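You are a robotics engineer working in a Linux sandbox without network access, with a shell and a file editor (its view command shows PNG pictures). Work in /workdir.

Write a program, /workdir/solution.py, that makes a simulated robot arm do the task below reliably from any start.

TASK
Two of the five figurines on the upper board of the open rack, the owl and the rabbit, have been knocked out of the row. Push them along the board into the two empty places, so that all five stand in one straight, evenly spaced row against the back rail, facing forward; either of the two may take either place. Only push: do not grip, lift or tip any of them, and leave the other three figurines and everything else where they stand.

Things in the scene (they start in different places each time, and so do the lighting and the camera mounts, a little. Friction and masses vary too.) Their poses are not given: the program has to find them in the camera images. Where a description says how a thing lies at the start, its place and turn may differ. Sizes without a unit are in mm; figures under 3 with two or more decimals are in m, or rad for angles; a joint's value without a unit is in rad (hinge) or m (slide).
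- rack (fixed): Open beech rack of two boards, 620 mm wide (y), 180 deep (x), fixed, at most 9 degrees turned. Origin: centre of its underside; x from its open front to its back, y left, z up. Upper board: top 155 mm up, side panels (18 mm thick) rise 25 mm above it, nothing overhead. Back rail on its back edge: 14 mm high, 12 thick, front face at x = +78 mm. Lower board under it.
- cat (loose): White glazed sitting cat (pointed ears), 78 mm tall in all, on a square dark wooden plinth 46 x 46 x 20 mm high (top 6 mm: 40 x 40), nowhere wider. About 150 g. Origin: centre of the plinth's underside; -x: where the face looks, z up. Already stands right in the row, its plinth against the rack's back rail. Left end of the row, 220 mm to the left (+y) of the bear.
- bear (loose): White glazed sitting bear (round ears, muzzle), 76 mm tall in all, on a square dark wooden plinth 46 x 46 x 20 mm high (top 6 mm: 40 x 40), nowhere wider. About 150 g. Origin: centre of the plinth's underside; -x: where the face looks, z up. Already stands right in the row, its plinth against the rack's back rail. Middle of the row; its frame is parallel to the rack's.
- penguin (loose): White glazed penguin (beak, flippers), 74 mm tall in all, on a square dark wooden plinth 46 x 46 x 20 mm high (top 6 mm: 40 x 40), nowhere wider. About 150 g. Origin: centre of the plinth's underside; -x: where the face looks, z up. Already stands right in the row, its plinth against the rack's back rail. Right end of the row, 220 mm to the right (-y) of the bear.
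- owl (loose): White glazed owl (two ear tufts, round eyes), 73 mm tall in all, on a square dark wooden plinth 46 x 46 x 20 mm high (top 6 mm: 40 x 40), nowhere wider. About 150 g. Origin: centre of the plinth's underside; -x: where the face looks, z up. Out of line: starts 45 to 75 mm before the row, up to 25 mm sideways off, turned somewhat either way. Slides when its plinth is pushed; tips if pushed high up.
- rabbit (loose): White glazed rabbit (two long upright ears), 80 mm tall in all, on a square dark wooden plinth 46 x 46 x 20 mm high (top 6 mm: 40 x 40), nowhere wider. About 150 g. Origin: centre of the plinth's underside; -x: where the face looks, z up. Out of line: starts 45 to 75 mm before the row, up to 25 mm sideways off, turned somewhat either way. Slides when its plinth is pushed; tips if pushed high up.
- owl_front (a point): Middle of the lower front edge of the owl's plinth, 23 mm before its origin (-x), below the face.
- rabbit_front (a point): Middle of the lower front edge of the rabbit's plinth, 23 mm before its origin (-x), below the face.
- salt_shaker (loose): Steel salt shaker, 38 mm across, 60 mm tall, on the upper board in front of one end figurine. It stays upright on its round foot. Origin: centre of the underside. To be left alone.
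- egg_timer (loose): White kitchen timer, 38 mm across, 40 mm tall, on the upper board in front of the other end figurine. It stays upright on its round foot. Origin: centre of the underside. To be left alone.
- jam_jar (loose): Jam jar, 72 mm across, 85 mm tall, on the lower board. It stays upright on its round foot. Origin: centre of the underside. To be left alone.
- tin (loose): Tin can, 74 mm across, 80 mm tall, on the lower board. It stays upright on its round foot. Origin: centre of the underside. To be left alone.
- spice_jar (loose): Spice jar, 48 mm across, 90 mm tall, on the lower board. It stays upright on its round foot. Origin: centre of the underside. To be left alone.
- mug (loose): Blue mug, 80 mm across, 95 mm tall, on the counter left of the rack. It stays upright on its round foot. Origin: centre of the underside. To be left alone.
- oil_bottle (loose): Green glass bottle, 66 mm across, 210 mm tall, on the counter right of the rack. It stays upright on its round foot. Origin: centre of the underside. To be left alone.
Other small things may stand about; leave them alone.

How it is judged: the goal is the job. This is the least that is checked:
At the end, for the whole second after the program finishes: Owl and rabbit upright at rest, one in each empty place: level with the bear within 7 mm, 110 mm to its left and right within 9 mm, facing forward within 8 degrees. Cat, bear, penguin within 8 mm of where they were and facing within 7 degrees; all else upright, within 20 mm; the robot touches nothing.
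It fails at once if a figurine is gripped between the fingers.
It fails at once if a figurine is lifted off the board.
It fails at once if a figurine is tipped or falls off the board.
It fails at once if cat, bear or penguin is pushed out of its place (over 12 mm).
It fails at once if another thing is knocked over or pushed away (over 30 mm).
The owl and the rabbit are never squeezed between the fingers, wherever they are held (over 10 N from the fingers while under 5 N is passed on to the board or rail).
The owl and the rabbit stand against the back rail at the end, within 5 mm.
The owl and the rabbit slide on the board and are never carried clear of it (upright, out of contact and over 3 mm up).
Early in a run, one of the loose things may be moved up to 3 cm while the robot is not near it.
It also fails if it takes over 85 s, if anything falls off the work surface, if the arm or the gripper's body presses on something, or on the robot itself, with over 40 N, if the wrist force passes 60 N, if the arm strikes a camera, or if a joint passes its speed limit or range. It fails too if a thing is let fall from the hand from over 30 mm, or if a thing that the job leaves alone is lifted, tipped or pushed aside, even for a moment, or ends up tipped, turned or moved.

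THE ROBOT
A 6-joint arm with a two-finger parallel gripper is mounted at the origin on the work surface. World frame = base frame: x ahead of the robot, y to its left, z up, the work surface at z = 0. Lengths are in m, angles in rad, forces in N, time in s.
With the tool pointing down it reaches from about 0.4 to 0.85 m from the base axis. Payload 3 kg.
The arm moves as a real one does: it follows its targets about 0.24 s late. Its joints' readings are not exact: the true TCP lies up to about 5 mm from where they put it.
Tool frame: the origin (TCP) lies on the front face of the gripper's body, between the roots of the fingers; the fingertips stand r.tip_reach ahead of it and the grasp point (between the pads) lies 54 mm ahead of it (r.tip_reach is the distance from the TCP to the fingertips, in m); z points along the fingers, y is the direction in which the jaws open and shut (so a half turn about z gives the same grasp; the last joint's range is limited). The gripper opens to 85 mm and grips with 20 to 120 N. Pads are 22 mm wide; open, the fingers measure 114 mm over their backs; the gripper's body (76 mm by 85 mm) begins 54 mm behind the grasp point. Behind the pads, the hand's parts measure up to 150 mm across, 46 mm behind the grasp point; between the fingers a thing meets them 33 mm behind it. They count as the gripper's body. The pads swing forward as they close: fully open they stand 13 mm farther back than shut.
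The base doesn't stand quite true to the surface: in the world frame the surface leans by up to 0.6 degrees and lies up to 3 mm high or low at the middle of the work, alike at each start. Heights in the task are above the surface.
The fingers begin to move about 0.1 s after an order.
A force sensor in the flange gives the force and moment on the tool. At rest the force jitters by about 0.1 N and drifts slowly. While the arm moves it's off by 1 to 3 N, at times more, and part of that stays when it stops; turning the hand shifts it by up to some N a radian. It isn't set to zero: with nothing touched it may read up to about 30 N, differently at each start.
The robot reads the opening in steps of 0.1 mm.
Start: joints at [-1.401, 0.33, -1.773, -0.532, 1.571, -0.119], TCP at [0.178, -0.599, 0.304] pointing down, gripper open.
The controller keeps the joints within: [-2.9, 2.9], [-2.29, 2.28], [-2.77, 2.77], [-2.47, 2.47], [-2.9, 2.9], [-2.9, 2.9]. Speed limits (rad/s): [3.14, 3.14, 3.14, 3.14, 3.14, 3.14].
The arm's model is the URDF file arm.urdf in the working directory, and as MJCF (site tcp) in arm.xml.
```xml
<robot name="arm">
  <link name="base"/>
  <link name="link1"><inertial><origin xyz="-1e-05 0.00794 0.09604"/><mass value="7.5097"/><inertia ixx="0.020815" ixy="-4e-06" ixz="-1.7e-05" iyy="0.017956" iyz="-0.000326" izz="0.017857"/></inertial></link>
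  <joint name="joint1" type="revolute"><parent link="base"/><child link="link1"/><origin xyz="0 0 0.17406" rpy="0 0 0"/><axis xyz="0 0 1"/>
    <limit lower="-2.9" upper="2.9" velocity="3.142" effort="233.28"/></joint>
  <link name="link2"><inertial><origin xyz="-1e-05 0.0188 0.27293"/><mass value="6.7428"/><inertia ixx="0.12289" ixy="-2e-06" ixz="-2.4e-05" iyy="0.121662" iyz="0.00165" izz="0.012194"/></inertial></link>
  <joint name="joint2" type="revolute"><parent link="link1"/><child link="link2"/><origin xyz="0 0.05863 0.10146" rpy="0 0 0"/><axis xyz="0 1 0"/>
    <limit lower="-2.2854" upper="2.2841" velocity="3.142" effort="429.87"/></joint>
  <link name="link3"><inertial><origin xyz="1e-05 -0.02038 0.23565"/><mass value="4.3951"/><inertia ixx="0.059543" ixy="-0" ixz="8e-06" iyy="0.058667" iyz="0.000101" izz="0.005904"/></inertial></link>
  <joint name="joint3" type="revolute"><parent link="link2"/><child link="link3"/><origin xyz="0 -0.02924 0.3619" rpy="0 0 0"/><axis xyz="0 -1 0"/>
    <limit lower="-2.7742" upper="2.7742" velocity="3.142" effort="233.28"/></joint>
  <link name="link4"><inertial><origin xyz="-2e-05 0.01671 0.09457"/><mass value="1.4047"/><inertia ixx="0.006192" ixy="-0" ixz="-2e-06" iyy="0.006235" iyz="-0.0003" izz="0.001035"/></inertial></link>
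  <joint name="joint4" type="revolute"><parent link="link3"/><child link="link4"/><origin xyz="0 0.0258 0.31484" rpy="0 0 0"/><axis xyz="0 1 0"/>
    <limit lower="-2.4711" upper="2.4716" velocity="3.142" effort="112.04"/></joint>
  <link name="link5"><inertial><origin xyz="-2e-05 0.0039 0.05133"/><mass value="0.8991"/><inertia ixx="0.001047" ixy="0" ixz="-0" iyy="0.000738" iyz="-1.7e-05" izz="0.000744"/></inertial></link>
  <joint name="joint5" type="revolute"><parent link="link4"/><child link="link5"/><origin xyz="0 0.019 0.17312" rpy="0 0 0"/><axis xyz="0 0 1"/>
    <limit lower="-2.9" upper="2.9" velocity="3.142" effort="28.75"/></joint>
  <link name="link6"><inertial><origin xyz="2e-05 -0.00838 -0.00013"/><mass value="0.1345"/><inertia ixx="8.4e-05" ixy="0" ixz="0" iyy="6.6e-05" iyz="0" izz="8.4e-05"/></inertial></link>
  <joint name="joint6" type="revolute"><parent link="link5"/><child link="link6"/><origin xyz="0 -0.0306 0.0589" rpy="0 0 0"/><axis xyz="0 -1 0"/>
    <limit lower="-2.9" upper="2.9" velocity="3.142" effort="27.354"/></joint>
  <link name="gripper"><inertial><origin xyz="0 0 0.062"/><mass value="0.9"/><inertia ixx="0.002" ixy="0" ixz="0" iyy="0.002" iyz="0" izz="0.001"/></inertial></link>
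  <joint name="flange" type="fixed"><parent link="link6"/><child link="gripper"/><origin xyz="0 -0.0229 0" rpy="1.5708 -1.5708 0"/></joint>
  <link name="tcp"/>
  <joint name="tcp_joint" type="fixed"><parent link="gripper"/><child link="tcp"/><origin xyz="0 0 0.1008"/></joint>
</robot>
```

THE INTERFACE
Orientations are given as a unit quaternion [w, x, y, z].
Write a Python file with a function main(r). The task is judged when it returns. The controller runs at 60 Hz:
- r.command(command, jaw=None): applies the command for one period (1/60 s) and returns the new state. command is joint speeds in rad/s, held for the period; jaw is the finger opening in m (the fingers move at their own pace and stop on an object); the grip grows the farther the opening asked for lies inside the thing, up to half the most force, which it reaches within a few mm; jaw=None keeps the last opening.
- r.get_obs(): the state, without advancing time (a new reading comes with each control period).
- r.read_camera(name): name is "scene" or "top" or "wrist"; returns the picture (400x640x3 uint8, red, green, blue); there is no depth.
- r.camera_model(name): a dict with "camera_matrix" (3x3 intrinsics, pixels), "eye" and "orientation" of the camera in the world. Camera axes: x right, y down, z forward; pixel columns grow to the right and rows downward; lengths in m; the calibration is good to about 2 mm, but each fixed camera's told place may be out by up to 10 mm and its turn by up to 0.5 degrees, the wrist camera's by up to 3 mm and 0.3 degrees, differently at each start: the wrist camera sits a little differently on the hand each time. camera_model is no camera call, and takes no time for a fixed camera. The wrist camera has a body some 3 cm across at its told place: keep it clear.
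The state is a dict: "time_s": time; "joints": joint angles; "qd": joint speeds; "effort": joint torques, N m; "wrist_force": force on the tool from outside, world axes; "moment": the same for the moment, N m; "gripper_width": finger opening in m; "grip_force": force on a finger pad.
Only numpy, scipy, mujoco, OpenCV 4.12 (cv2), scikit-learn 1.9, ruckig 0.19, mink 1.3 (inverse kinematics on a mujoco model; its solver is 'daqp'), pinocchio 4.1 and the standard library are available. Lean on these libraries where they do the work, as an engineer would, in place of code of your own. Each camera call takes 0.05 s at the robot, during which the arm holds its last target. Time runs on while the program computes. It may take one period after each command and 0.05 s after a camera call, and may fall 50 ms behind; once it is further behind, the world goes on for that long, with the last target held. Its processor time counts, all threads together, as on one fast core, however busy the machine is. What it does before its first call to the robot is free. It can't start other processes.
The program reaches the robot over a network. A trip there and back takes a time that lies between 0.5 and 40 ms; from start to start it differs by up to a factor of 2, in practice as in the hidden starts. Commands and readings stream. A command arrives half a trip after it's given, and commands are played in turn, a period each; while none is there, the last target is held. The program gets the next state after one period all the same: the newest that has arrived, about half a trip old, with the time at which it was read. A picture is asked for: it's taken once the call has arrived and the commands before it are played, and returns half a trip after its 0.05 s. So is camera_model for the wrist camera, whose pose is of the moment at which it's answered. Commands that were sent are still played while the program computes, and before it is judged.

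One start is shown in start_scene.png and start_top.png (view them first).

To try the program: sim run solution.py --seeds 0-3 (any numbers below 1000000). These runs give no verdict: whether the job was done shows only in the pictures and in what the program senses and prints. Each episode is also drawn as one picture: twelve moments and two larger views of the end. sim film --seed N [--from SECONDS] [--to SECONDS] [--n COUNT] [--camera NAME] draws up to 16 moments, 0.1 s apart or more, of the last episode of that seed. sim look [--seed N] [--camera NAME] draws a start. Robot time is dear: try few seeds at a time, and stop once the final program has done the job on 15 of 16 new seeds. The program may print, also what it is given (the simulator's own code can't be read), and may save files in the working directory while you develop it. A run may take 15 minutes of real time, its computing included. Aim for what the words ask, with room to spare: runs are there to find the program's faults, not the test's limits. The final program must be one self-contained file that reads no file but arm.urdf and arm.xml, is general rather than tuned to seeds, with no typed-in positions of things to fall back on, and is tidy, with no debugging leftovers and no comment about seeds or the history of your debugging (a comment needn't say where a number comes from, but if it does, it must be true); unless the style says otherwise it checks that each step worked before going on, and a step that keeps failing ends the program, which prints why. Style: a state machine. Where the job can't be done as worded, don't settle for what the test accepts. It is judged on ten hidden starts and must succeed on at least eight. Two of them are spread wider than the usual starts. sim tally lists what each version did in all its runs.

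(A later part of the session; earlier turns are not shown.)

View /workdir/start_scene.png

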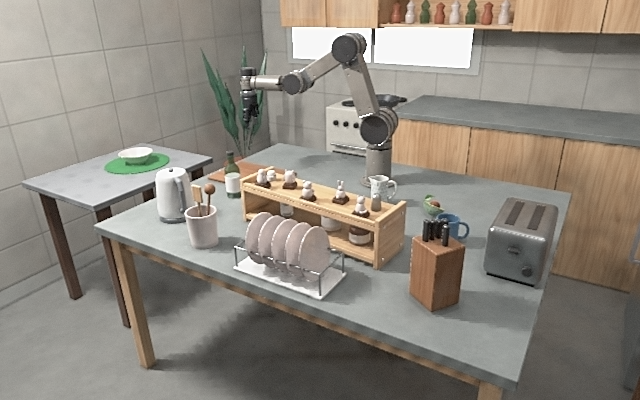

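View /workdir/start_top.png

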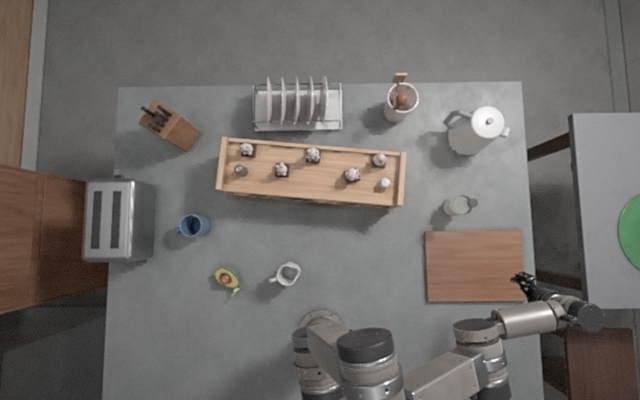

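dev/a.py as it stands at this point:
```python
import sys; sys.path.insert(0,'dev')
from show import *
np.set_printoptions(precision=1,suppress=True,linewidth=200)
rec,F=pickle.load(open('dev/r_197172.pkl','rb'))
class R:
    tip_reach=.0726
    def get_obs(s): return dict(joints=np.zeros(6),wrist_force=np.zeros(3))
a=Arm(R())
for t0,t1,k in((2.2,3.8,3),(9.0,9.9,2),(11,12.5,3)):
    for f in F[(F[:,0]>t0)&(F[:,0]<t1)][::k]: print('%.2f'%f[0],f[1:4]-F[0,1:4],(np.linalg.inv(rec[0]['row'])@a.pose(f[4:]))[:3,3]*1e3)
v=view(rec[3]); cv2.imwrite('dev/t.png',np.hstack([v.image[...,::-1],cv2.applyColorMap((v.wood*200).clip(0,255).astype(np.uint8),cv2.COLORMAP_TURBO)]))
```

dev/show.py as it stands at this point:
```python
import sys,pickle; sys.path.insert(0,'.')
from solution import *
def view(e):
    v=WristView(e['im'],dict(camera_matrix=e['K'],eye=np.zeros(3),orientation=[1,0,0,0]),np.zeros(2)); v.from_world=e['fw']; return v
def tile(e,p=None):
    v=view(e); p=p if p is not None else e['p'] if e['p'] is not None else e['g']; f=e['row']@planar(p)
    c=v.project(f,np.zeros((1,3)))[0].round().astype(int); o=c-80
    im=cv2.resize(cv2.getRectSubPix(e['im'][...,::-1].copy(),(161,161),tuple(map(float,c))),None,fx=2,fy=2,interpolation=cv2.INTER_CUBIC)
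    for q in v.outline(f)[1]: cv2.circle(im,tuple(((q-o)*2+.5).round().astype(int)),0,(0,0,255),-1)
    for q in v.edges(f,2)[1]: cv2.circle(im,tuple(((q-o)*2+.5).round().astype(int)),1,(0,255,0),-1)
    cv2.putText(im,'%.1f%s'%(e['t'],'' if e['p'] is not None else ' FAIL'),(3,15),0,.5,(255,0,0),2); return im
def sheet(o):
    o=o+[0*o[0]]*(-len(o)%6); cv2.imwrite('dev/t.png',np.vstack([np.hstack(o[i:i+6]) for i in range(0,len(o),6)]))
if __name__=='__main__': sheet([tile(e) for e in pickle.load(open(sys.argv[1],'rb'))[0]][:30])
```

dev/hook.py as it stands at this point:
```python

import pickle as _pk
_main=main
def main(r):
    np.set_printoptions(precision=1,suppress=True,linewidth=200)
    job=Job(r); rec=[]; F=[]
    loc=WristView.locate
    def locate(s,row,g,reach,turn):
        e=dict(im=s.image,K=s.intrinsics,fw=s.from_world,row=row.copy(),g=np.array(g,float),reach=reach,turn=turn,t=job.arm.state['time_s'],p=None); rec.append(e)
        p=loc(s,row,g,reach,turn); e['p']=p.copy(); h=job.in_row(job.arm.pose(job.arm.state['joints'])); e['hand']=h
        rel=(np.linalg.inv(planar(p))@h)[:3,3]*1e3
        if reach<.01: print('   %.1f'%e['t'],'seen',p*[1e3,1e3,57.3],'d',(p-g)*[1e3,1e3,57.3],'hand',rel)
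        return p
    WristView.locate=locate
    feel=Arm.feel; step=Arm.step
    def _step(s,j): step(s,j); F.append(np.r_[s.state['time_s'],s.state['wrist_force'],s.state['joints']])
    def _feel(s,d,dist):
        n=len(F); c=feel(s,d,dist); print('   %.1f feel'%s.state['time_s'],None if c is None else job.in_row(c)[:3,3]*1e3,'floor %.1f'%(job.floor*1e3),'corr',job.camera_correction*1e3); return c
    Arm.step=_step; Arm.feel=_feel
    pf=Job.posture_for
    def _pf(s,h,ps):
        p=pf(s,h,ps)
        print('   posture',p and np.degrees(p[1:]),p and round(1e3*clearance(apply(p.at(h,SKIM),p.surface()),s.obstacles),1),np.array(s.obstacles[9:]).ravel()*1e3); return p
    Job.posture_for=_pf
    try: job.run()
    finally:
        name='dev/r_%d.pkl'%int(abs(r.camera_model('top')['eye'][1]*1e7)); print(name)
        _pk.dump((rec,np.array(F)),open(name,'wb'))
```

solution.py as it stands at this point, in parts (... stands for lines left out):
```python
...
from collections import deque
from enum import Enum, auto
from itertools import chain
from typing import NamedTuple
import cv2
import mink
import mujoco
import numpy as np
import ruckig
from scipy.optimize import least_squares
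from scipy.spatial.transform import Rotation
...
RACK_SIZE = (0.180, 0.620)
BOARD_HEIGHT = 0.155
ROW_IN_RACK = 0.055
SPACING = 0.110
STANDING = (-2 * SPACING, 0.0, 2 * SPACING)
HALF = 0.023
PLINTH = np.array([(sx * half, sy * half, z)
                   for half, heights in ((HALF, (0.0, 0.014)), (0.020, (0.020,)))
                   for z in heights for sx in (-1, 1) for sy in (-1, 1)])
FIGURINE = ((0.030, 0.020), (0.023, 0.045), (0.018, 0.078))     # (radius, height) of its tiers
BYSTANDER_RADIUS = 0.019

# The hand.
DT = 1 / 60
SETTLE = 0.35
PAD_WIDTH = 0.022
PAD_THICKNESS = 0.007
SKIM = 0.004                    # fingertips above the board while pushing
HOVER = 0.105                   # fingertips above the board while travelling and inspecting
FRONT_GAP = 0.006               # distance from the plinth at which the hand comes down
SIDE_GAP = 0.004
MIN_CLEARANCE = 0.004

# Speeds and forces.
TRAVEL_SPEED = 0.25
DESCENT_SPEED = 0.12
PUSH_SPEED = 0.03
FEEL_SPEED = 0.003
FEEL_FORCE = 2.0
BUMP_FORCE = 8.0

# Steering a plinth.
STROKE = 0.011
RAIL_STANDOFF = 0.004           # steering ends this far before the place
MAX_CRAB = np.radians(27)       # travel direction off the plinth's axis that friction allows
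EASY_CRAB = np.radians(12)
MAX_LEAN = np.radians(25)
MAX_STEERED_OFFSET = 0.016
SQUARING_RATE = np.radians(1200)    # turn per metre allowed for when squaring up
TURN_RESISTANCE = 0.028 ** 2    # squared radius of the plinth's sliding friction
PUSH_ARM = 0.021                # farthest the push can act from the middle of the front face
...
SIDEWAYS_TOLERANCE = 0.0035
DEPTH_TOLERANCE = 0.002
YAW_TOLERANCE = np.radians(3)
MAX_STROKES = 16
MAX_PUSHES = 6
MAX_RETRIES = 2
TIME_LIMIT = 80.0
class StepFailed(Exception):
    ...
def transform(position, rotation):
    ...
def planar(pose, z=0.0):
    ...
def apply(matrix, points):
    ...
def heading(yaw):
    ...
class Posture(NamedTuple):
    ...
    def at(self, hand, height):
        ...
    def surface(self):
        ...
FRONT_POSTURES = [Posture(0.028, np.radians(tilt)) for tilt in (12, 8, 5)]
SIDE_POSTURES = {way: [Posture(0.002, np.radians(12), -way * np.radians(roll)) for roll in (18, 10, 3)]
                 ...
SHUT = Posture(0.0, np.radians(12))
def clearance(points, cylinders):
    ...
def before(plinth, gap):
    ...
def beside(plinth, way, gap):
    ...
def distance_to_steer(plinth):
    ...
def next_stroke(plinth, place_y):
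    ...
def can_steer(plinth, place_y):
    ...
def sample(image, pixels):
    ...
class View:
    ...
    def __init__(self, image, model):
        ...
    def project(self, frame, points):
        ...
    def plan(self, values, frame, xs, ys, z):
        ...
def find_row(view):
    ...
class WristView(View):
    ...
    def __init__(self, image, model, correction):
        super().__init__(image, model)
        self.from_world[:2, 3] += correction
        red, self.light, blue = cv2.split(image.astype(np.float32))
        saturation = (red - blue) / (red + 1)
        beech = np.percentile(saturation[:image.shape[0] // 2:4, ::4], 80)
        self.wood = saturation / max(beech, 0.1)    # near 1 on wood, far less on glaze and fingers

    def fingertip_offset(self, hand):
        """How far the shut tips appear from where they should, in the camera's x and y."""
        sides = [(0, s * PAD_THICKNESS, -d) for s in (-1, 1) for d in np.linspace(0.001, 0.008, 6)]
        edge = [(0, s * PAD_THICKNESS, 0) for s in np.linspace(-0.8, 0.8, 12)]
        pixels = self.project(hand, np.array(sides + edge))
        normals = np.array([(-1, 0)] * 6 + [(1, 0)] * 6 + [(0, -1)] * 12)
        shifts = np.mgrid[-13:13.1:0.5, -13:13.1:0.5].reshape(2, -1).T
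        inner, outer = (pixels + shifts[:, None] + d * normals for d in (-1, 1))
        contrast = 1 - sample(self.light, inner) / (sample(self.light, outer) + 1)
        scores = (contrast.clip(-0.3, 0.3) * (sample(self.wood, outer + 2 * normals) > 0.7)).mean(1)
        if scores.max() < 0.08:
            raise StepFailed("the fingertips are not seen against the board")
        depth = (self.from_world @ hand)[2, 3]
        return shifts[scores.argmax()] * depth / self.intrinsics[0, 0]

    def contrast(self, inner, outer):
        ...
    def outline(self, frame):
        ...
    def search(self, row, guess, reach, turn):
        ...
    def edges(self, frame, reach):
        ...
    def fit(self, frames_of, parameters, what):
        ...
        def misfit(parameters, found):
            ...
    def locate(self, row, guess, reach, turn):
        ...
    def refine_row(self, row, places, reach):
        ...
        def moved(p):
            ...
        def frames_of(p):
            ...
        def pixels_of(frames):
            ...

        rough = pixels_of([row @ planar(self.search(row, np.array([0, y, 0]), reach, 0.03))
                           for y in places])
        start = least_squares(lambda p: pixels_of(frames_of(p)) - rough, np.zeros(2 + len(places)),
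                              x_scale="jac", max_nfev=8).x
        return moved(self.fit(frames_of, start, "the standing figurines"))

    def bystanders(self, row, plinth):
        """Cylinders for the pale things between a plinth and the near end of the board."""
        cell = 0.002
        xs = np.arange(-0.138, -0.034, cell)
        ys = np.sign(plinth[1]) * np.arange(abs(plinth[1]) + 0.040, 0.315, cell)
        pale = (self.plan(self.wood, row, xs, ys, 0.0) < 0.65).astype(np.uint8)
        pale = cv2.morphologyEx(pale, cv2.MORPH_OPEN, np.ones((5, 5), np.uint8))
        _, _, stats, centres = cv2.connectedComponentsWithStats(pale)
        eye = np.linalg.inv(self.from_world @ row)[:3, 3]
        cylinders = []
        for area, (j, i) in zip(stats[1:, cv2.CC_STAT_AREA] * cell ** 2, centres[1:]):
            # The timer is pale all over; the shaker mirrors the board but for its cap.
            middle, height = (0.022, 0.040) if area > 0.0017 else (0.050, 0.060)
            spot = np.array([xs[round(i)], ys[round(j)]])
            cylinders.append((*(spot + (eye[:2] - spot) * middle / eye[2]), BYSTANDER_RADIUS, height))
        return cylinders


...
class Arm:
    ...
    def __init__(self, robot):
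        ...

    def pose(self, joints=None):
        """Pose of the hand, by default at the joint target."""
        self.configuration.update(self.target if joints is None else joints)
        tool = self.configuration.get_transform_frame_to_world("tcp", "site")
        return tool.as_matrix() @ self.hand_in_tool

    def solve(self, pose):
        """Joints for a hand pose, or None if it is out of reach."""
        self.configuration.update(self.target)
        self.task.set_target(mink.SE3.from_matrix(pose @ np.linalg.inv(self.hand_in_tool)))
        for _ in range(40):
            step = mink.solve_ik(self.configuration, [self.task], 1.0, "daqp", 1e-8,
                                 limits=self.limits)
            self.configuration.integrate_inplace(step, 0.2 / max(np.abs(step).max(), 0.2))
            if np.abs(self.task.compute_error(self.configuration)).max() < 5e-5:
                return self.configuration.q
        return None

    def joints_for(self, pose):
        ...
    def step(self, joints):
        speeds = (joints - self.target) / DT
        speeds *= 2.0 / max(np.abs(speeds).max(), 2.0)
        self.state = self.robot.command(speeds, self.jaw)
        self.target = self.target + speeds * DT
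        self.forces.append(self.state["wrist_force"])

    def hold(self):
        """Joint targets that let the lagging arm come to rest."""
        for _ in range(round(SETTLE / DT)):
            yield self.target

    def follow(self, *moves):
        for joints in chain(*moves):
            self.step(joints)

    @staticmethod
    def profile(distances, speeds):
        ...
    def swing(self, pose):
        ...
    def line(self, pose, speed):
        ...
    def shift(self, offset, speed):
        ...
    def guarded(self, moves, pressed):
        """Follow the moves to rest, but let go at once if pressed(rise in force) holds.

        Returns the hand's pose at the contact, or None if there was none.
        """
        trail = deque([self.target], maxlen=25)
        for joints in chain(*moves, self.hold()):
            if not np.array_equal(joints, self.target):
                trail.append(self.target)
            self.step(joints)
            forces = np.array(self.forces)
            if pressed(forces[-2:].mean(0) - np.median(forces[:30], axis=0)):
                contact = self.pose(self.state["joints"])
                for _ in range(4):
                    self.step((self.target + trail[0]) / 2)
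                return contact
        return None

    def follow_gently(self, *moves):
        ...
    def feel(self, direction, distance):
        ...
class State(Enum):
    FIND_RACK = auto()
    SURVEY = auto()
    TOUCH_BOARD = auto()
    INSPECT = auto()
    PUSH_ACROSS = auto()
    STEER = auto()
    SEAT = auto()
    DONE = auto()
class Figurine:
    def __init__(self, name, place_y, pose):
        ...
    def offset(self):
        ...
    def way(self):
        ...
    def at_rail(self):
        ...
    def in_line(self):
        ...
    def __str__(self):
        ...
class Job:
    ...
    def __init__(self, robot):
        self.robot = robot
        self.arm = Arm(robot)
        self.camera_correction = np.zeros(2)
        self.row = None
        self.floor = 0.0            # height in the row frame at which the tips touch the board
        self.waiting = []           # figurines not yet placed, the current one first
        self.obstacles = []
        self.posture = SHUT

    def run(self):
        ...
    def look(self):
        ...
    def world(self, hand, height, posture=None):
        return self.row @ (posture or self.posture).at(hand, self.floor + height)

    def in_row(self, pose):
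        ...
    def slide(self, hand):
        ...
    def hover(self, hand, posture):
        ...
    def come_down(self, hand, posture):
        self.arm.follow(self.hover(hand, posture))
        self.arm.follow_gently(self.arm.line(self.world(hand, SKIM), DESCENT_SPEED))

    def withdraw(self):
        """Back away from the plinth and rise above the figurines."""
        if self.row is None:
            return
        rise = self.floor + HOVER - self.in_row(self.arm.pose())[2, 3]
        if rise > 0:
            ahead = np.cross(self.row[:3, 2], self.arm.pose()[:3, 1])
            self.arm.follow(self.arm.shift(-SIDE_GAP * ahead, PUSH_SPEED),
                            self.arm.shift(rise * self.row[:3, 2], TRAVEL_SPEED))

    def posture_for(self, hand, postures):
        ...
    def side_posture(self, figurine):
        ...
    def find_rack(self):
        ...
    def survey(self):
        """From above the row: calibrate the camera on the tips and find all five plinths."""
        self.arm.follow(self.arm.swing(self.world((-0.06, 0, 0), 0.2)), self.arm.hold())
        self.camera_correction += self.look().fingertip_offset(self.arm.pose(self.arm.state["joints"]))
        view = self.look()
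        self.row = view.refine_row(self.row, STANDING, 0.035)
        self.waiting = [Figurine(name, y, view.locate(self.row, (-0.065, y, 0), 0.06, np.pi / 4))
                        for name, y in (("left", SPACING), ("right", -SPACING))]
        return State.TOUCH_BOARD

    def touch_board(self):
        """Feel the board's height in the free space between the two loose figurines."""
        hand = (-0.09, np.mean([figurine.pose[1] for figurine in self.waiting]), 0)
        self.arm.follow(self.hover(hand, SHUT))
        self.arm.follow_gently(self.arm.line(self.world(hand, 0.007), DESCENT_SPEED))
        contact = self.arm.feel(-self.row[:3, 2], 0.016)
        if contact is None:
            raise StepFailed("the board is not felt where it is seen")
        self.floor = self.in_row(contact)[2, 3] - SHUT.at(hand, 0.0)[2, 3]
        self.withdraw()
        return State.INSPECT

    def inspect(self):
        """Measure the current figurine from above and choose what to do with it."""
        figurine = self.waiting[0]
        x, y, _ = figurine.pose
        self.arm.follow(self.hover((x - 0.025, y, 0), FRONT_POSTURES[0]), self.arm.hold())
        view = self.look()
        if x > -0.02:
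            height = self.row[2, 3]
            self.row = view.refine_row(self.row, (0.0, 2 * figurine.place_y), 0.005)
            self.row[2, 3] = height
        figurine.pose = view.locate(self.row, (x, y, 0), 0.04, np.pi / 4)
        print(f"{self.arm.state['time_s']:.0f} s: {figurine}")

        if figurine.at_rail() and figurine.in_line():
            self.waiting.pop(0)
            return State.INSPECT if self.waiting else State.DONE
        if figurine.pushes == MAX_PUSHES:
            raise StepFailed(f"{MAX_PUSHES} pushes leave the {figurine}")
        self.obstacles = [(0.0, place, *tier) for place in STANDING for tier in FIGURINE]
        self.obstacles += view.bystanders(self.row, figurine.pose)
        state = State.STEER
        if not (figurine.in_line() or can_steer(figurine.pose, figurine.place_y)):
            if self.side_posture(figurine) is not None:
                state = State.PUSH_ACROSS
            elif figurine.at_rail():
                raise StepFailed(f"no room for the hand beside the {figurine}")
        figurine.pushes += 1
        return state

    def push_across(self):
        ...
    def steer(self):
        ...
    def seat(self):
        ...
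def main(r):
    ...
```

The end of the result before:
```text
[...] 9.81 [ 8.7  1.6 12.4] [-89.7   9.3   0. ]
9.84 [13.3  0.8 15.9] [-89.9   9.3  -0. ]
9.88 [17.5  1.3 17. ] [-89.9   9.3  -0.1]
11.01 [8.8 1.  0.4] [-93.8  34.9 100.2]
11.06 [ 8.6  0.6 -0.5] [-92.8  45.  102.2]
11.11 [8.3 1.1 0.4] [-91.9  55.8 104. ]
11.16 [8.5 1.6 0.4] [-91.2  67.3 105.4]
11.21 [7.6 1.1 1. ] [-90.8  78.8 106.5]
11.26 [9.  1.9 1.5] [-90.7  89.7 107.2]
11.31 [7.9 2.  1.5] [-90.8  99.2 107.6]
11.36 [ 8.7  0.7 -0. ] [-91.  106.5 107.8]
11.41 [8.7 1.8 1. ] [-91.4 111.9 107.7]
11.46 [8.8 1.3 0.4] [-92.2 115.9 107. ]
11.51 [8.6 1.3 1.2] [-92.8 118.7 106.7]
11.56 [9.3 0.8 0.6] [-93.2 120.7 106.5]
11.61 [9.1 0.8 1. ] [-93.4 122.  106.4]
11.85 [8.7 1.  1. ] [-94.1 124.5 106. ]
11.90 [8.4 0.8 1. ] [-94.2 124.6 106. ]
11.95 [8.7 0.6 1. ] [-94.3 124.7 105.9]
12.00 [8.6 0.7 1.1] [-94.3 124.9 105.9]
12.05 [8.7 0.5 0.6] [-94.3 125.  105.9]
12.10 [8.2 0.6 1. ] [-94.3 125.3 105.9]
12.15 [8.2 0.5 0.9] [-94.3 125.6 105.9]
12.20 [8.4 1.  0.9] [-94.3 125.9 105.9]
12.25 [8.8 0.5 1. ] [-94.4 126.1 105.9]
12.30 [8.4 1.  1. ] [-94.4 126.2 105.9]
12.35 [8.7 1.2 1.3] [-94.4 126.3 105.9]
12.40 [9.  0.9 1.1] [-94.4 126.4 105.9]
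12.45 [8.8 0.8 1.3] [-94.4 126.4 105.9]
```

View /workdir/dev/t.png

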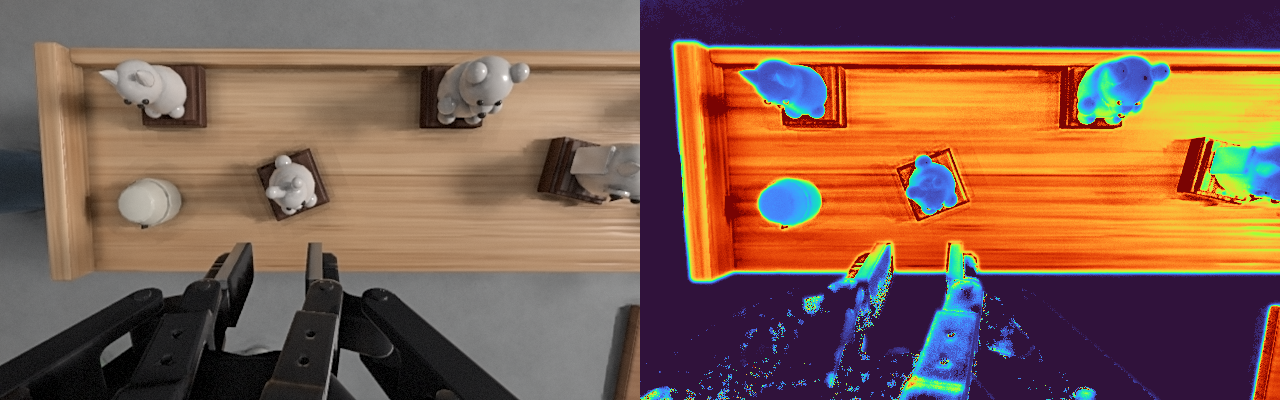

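```bash
cd /workdir; python3 - <<'E'
s=open('solution.py').read()
def rep(a,b,n=1):
    global s
    assert s.count(a)>=1,a
    s=s.replace(a,b)
rep("SETTLE = 0.35\n","")
rep("FEEL_SPEED = 0.003\n","FEEL_SPEED = 0.0035\nAT_REST = 0.01                  # joint speed below which the arm counts as standing\nNEARLY_THERE = 0.06\n")
rep("DESCENT_SPEED = 0.12","DESCENT_SPEED = 0.15")
rep('''    def hold(self):
        """Joint targets that let the lagging arm come to rest."""
        for _ in range(round(SETTLE / DT)):
            yield self.target
''','''    def hold(self, joint_speed=AT_REST):
        """Joint targets that wait until the lagging arm has slowed to the given speed."""
        for waited in np.arange(0.0, 1.5, DT):
            if waited > 0.15 and np.abs(self.state["qd"]).max() < joint_speed:
                return
            yield self.target
''')
rep("maxlen=25)","maxlen=45)")
rep('''                    self.step((self.target + trail[0]) / 2)
''','''                    self.step((self.target + trail[0]) / 2)
                self.follow(self.hold())
''')
rep("self.from_world[:2, 3] += correction","self.from_world[:3, 3] += correction")
rep("in the camera's x and y.","in the camera's frame.")
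rep("return shifts[scores.argmax()] * depth / self.intrinsics[0, 0]","return np.append(shifts[scores.argmax()] * depth / self.intrinsics[0, 0], 0.0)")
rep("np.zeros(2)\n        self.row = None\n        self.floor = 0.0            # height in the row frame at which the tips touch the board\n","np.zeros(3)\n        self.row = None\n")
rep("self.floor + height","height"); rep("self.floor + HOVER","HOVER")
rep('''        self.arm.follow(self.hover(hand, posture))
''','''        self.arm.follow(self.hover(hand, posture), self.arm.hold(NEARLY_THERE))
''')
rep('''            self.arm.follow(self.arm.shift(-SIDE_GAP * ahead, PUSH_SPEED),
                            self.arm.shift(rise * self.row[:3, 2], TRAVEL_SPEED))
''','''            self.arm.follow(self.arm.shift(-SIDE_GAP * ahead, PUSH_SPEED), self.arm.hold(NEARLY_THERE),
                            self.arm.shift(rise * self.row[:3, 2], TRAVEL_SPEED), self.arm.hold(0.3))
''')
rep('''self.look().fingertip_offset(self.arm.pose(self.arm.state["joints"]))''','''self.look().fingertip_offset(self.arm.measured_pose())''')
rep('''    def solve(self, pose):''','''    def measured_pose(self):
        return self.pose(self.robot.get_obs()["joints"])

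    def solve(self, pose):''')
rep('''contact = self.pose(self.state["joints"])''','contact = self.measured_pose()')
a=s.index('        """Feel the board\'s height'); b=s.index('    def inspect')
s=s[:a]+'''        """Feel the board between the two loose figurines; that gives the camera's depth error."""
        hand = (-0.09, np.mean([figurine.pose[1] for figurine in self.waiting]), 0)
        self.arm.follow(self.hover(hand, SHUT))
        self.arm.follow_gently(self.arm.line(self.world(hand, 0.005), DESCENT_SPEED))
        up = self.row[:3, 2]
        contact = self.arm.feel(-up, 0.016)
        if contact is None:
            raise StepFailed("the board is not felt where it is seen")
        error = (contact - self.world(hand, 0.0))[:3, 3] @ up
        camera = np.linalg.inv(self.look().from_world)
        sight = contact[:3, 3] - camera[:3, 3]
        shift = sight * error / (sight @ up)
        self.row[:3, 3] += shift
        self.camera_correction -= shift @ camera[:3, :3]
        self.withdraw()
        return State.INSPECT

'''+s[b:]
rep('''    def bystanders(self, row, plinth):''','''    def bystanders(self, row, plinth, hand_points):''')
rep('''        pale = (self.plan(self.wood, row, xs, ys, 0.0) < 0.65).astype(np.uint8)
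        pale = cv2''','''        hand = cv2.convexHull(self.project(np.eye(4), hand_points).astype(np.int32))
        wood = self.plan(cv2.fillConvexPoly(self.wood.copy(), hand, 1.0), row, xs, ys, 0.0)
        pale = (wood < 0.6 * np.median(wood)).astype(np.uint8)
        pale = cv2''')
rep("area > 0.0017","area > 0.0014")
rep('''        self.obstacles += view.bystanders(self.row, figurine.pose)
''','''        self.obstacles += view.bystanders(self.row, figurine.pose,
                                          apply(self.arm.pose(), self.posture.surface()))
''')
open('solution.py','w').write(s)
E
sed -i "s/,'floor %.1f'%(job.floor\*1e3)//" dev/hook.py; sed -i 's/np.zeros(2))/np.zeros(3))/' dev/show.py
cat > dev/go.sh <<'E'
cd /workdir; cat solution.py dev/hook.py | sed 's/^            spot = np.array/            print("   blob area",round(area*1e6))\n&/' > dev/run.py; sim run dev/run.py --seeds $1 > dev/out.txt; cat dev/out.txt >> dev/all.txt
E
sh dev/go.sh 8; cat dev/out.txt;  python3 dev/show.py $(grep -o 'dev/r_.*pkl' dev/out.txt)
```

View /workdir/dev/t.png

```text
seed 8: ran (56.96 s, 1.06 s of it while the program computed)
  peaks (forces smoothed over 0.04 s; joint_speed as a share of its limit): {'wrist_N': 9.07, 'joint_speed': 0.49}
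  printed:
       8.9 feel [-89.7   9.    0.1] corr [-3.   3.3  0. ]
    12 s: left figurine 68.6 mm before its place, 16.6 mm left of it, turned 21.5 deg
       blob area 1572
       posture [12. 18.] 25.4 [-82.1 236.4  19.   40. ]
       posture [12. 18.] 25.4 [-82.1 236.4  19.   40. ]
       16.0 seen [-67.9 110.8  21.5] d [0.7 0.6 0. ] hand [ 8.6 23.2 11.2]
    19 s: left figurine 68.3 mm before its place, 0.4 mm left of it, turned 21.7 deg
       blob area 1644
       posture [12.  0.] 68.7 [-82. 235.  19.  40.]
       21.9 seen [-68.9 111.2  21.7] d [-0.6  0.8 -0. ] hand [-28.1  -1.3   9.7]
       23.4 seen [-58.  111.3  13.3] d [ 0.1  0.4 -0.2] hand [-23.1  -0.5   9. ]
       24.6 seen [-46.8 111.3   2.1] d [0.3 0.3 0.1] hand [-23.1  -0.4   9.1]
       25.9 seen [-25.2 110.9  -0.1] d [ 0.2  0.5 -0.1] hand [-23.2  -0.6   9.1]
       27.3 seen [ -3.7 109.1   0.1] d [0.3 0.3 0.1] hand [-23.3  -0.3   9.1]
       29.8 feel [-22.1 109.    9. ] corr [-2.4  2.6 -4.5]
    32 s: left figurine -0.4 mm before its place, -1.4 mm left of it, turned 0.1 deg
    34 s: right figurine 59.7 mm before its place, 4.3 mm left of it, turned -12.1 deg
       blob area 952
       posture [12.  0.] 67.8 [ -84.1 -240.3   19.    60. ]
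       36.1 seen [ -59.8 -105.1  -12.5] d [-0.   0.6 -0.4] hand [-28.3  -0.4   9.7]
       37.8 seen [ -49.9 -102.2   -0.2] d [ 0.6  3.9 -0.2] hand [-23.3  -3.9   9.1]
       39.2 seen [ -40.2 -103.3   -0.9] d [0.5 1.  0. ] hand [-23.2  -1.1   9.7]
       40.1 seen [ -31.  -104.8   -3.3] d [0.2 1.  0. ] hand [-23.1  -1.2   9.1]
       41.2 seen [ -22.  -106.5   -7. ] d [-0.1  1.5  0.1] hand [-23.   -1.4   8.4]
       42.2 seen [ -12.5 -109.    -7.2] d [ 0.6  1.5 -0. ] hand [-23.   -1.8   9.6]
       43.3 seen [  -1.6 -106.    -0.5] d [ 2.4  4.1 -0.5] hand [-25.   -4.    9.1]
       45.0 feel [ -24.6 -105.7    8.6] corr [-2.4  2.6 -4.5]
    47 s: right figurine -0.4 mm before its place, 6.0 mm left of it, turned 0.0 deg
       posture [12. 18.] 7.2 []
       posture [12. 18.] 7.2 []
       51.3 seen [   7.1 -105.1    0.8] d [6.7 4.9 0.7] hand [-6.6 18.5 11.3]
       52.0 seen [  -0.3 -109.9    0.3] d [-7.4  0.1 -0.5] hand [ 1.1 18.3 11.5]
    55 s: right figurine 0.4 mm before its place, -0.8 mm left of it, turned 0.2 deg
    Done: both figurines stand in the row.
    dev/r_197172.pkl
seed 8 drawn, picture: /workdir/pics/film_14_8.png
1 run
```

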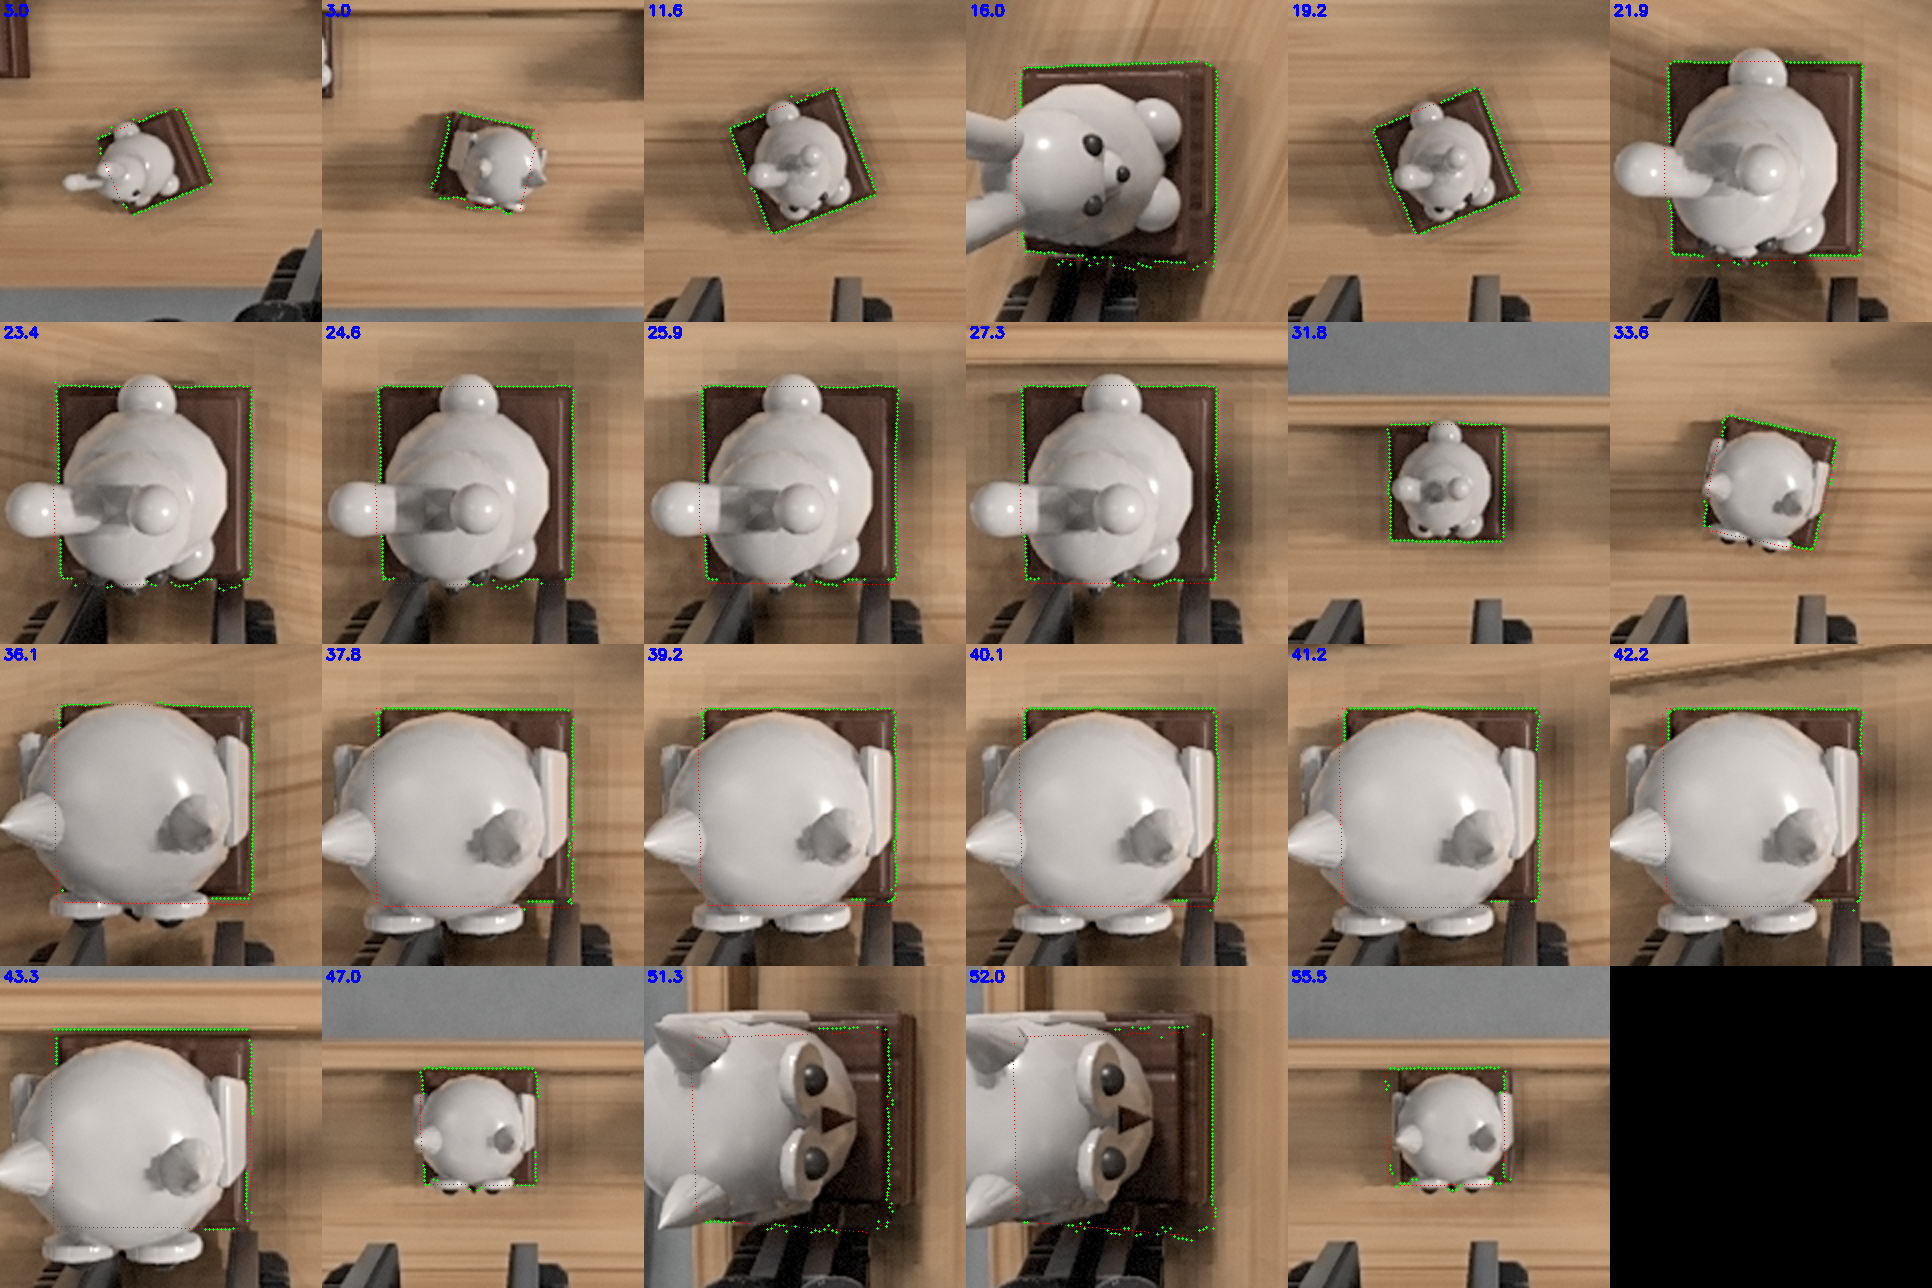

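```bash
cd /workdir; cp dev/r_197172.pkl dev/keep8.pkl; cat > dev/a.py <<'E'
import sys; sys.path.insert(0,'dev')
from show import *
rec,F=pickle.load(open('dev/keep8.pkl','rb'))
o=[[],[],[]]
for i,w in ((22,45),(19,45),(18,65),(11,45)):
    e=rec[i]; v=view(e); c=v.project(e['row']@planar(e['p']),np.zeros((1,3)))[0].round().astype(int)
    cut=lambda im: cv2.resize(im[c[1]-w:c[1]+w,c[0]-w:c[0]+w],(450,450),interpolation=cv2.INTER_CUBIC)
    cm=lambda x: cv2.applyColorMap(x.clip(0,255).astype(np.uint8),cv2.COLORMAP_TURBO)
    o[0].append(cut(v.image[...,::-1])); o[1].append(cut(cm(v.light*1.5))); o[2].append(cut(cm(v.wood*170)))
cv2.imwrite('dev/t.png',np.vstack([np.hstack(x) for x in o]))
E
python3 dev/a.py
```

View /workdir/dev/t.png

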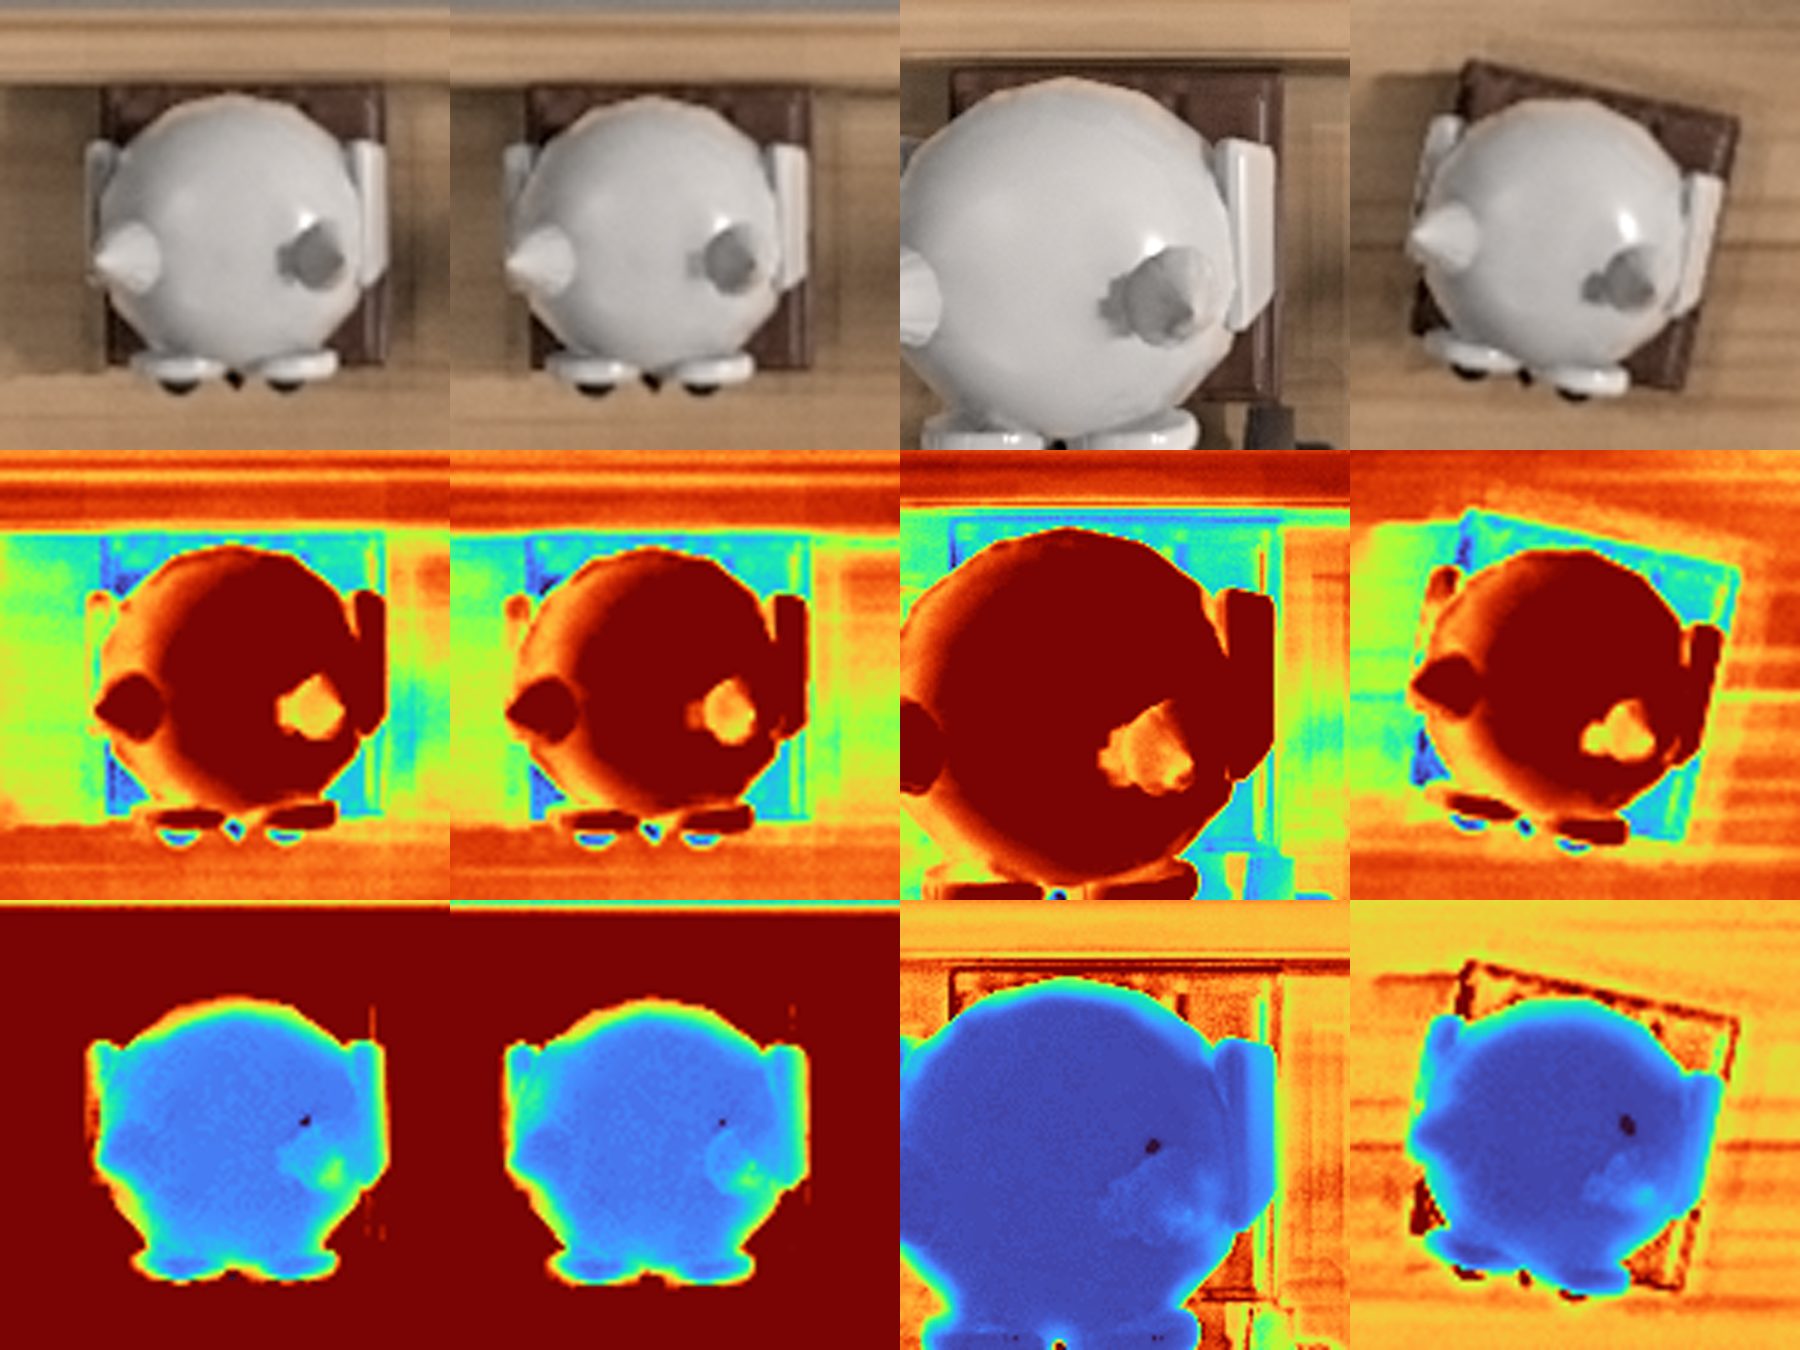

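```bash
cd /workdir; cat > dev/a.py <<'E'
import sys; sys.path.insert(0,'dev')
from show import *
np.set_printoptions(precision=1,suppress=True,linewidth=200)
rec,F=pickle.load(open('dev/keep8.pkl','rb'))
class R:
    tip_reach=.0726
    def get_obs(s): return dict(joints=np.zeros(6),wrist_force=np.zeros(3))
a=Arm(R())
for t0,t1,k in((23.4,24.7,5),(36.1,37.9,5),(42.2,45.4,5)):
    print()
    G=F[(F[:,0]>t0)&(F[:,0]<t1)]
    for f in G[::k]:
        h=np.linalg.inv(rec[15 if t0>30 else 7]['row'])@a.pose(f[4:]); print('%.2f'%f[0],f[1:4]-G[0,1:4],h[:3,3]*1e3,np.degrees(np.arctan2(h[0,1],-h[1,1])).round(1))
E
python3 dev/a.py
```

```text

23.42 [0. 0. 0.] [-80.4 105.5   9. ] 13.5
23.57 [ 0.  -0.2 -0.2] [-80.3 105.5   9. ] 13.5
23.65 [-0.1 -0.  -0.1] [-80.2 105.5   9. ] 13.5
23.73 [ 0.1 -0.1 -0.2] [-80.1 105.6   9. ] 13.3
23.82 [ 0.4 -0.4  0.1] [-79.4 105.9   9.1] 12.5
23.90 [-0.1 -0.8  0.2] [-78.1 106.4   9.1] 11.1
23.98 [-0.5 -1.   0.2] [-76.3 107.2   9.1] 9.2
24.07 [-0.1 -0.7  0.1] [-74.3 108.1   9.1] 7.0
24.15 [-1.  -1.5  0.6] [-72.5 108.9   9.1] 5.0
24.23 [-0.7 -0.4  0.2] [-71.3 109.4   9.1] 3.6
24.32 [-0.8 -1.   0.9] [-70.5 109.8   9.1] 2.8
24.40 [-1.  -1.   0.5] [-70.2 109.9   9.1] 2.4
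24.48 [-0.7 -1.2  1. ] [-70.  110.    9.1] 2.2
24.57 [-0.8 -1.2  1.1] [-69.9 110.1   9.1] 2.1

36.11 [0. 0. 0.] [-87.5 -99.3   9.7] -12.0
36.26 [-0.1 -0.2 -0.3] [-87.6 -99.3   9.3] -12.0
36.34 [-0.1 -0.2 -0.1] [-87.6 -99.3   9.2] -12.0
36.42 [ 0.  -0.5 -0.4] [-87.8 -99.5   8.9] -12.1
36.51 [-0.1 -0.6 -0.8] [-87.9 -99.4   8.1] -12.1
36.59 [-0.4 -0.6 -0.6] [-88.2 -99.3   6.8] -12.3
36.67 [-0.1 -1.5 -0.2] [ -86.9 -100.2    7.4] -12.5
36.76 [ 0.1 -0.7 -0.2] [ -85.2 -100.4    8.4] -12.5
36.84 [-0.9 -0.9 -0.8] [ -83.8 -100.9    9.3] -12.4
36.92 [-0.6 -0.4  0.6] [ -82.6 -101.5    9.6] -11.5
37.01 [-0.5 -0.9 -0.2] [ -80.9 -101.2    9.5] -9.7
37.09 [-0.5 -0.1 -0.2] [ -78.4 -100.4    9.5] -7.3
37.17 [ 0.5 -0.4 -0.1] [ -76.3 -101.     9.5] -4.9
37.26 [ 0.3 -0.1  0.2] [ -74.5 -101.9    9.4] -2.8
37.34 [ 0.3  0.5 -0.2] [ -73.4 -102.6    9.4] -1.4
37.42 [ 0.8  0.7 -0.9] [ -72.9 -103.3    9.3] -0.6
37.51 [ 0.6 -0.3 -0.4] [ -72.9 -104.2    9.2] -0.2
37.59 [ 0.9 -0.1 -0.5] [ -73.  -105.1    9.2] -0.1
37.67 [ 0.6  0.7 -0.6] [ -73.1 -105.6    9.2] -0.0
37.76 [ 0.5  0.6 -0.6] [ -73.2 -106.     9.1] -0.0

42.26 [0. 0. 0.] [ -35.5 -107.8    9.4] -7.2
42.34 [ 0.1 -0.1  0. ] [ -35.5 -107.8    9.3] -7.2
42.42 [ 0.6  0.3 -0. ] [ -35.5 -107.8    9.2] -7.2
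42.51 [ 0.1  0.1 -0.1] [ -35.2 -108.     9.2] -7.2
42.59 [ 0.2  0.4 -0.2] [ -34.4 -108.3    9.1] -6.3
42.67 [ 1.1  1.2 -0.3] [ -32.7 -108.3    9. ] -4.9
42.76 [ 0.8  0.8 -0.1] [ -30.4 -107.8    9. ] -3.3
42.84 [0.2 0.5 0.2] [ -28.4 -107.4    9. ] -1.8
42.92 [ 1.5  1.4 -1.2] [ -27.  -107.     9.1] -0.8
43.01 [ 1.4  1.6 -0.2] [ -26.5 -107.7    9. ] -0.3
43.09 [ 1.5  1.2 -0.7] [ -26.5 -108.5    9.1] -0.1
43.17 [1.4 0.9 0.1] [ -26.6 -109.2    9.1] -0.0
43.26 [1.7 1.  0.1] [ -26.6 -109.7    9.1] -0.0
43.41 [ 1.4  1.1 -0.6] [ -26.8 -110.1    9.1] -0.0
43.49 [ 1.6  1.2 -0.4] [ -26.8 -110.2    9.1] -0.0
43.58 [ 1.5  0.9 -0.5] [ -26.8 -110.2    9.1] -0.0
43.66 [ 1.5  1.1 -0.2] [ -26.8 -110.2    9. ] -0.0
43.74 [ 1.4  1.2 -0.4] [ -26.8 -110.2    9. ] -0.0
43.83 [ 1.2  1.  -0.4] [ -26.8 -110.2    8.9] -0.0
43.91 [ 1.4  1.3 -0.2] [ -26.6 -109.7    8.8] -0.2
43.99 [ 1.2  1.1 -0. ] [ -26.2 -108.6    8.8] -0.1
44.08 [1.5 0.9 0.2] [ -25.8 -107.7    8.8] -0.1
44.16 [ 1.2  1.3 -0.4] [ -25.6 -106.9    8.8] -0.0
44.24 [ 1.3  0.9 -0.7] [ -25.4 -106.4    8.8] -0.0
44.33 [ 1.5  1.  -0.4] [ -25.3 -106.1    8.8] 0.0
44.41 [ 1.3  1.1 -0.7] [ -25.2 -106.     8.8] 0.0
44.49 [ 1.2  0.9 -0.3] [ -25.2 -105.9    8.7] 0.0
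44.58 [ 1.4  0.8 -0.4] [ -25.2 -105.7    8.6] 0.0
44.66 [ 1.5  1.1 -0.1] [ -25.1 -105.6    8.4] 0.0
44.74 [-1.2  0.9 -0.5] [ -24.7 -105.7    8.6] 0.0
44.83 [-6.3  1.6 -0.2] [ -24.5 -105.7    8.5] 0.0
44.91 [-7.2  1.7  0.2] [ -24.5 -105.7    8.5] 0.0
44.99 [-7.2  1.6  0.2] [ -24.5 -105.7    8.5] 0.0
45.08 [-7.3  2.   0.1] [ -24.5 -105.7    8.5] 0.0
45.16 [-7.4  1.6  0.3] [ -24.5 -105.7    8.5] 0.0
45.24 [-7.5  1.6  0.3] [ -24.5 -105.7    8.5] 0.0
45.33 [-7.2  1.6  0.5] [ -24.5 -105.7    8.5] 0.0
```

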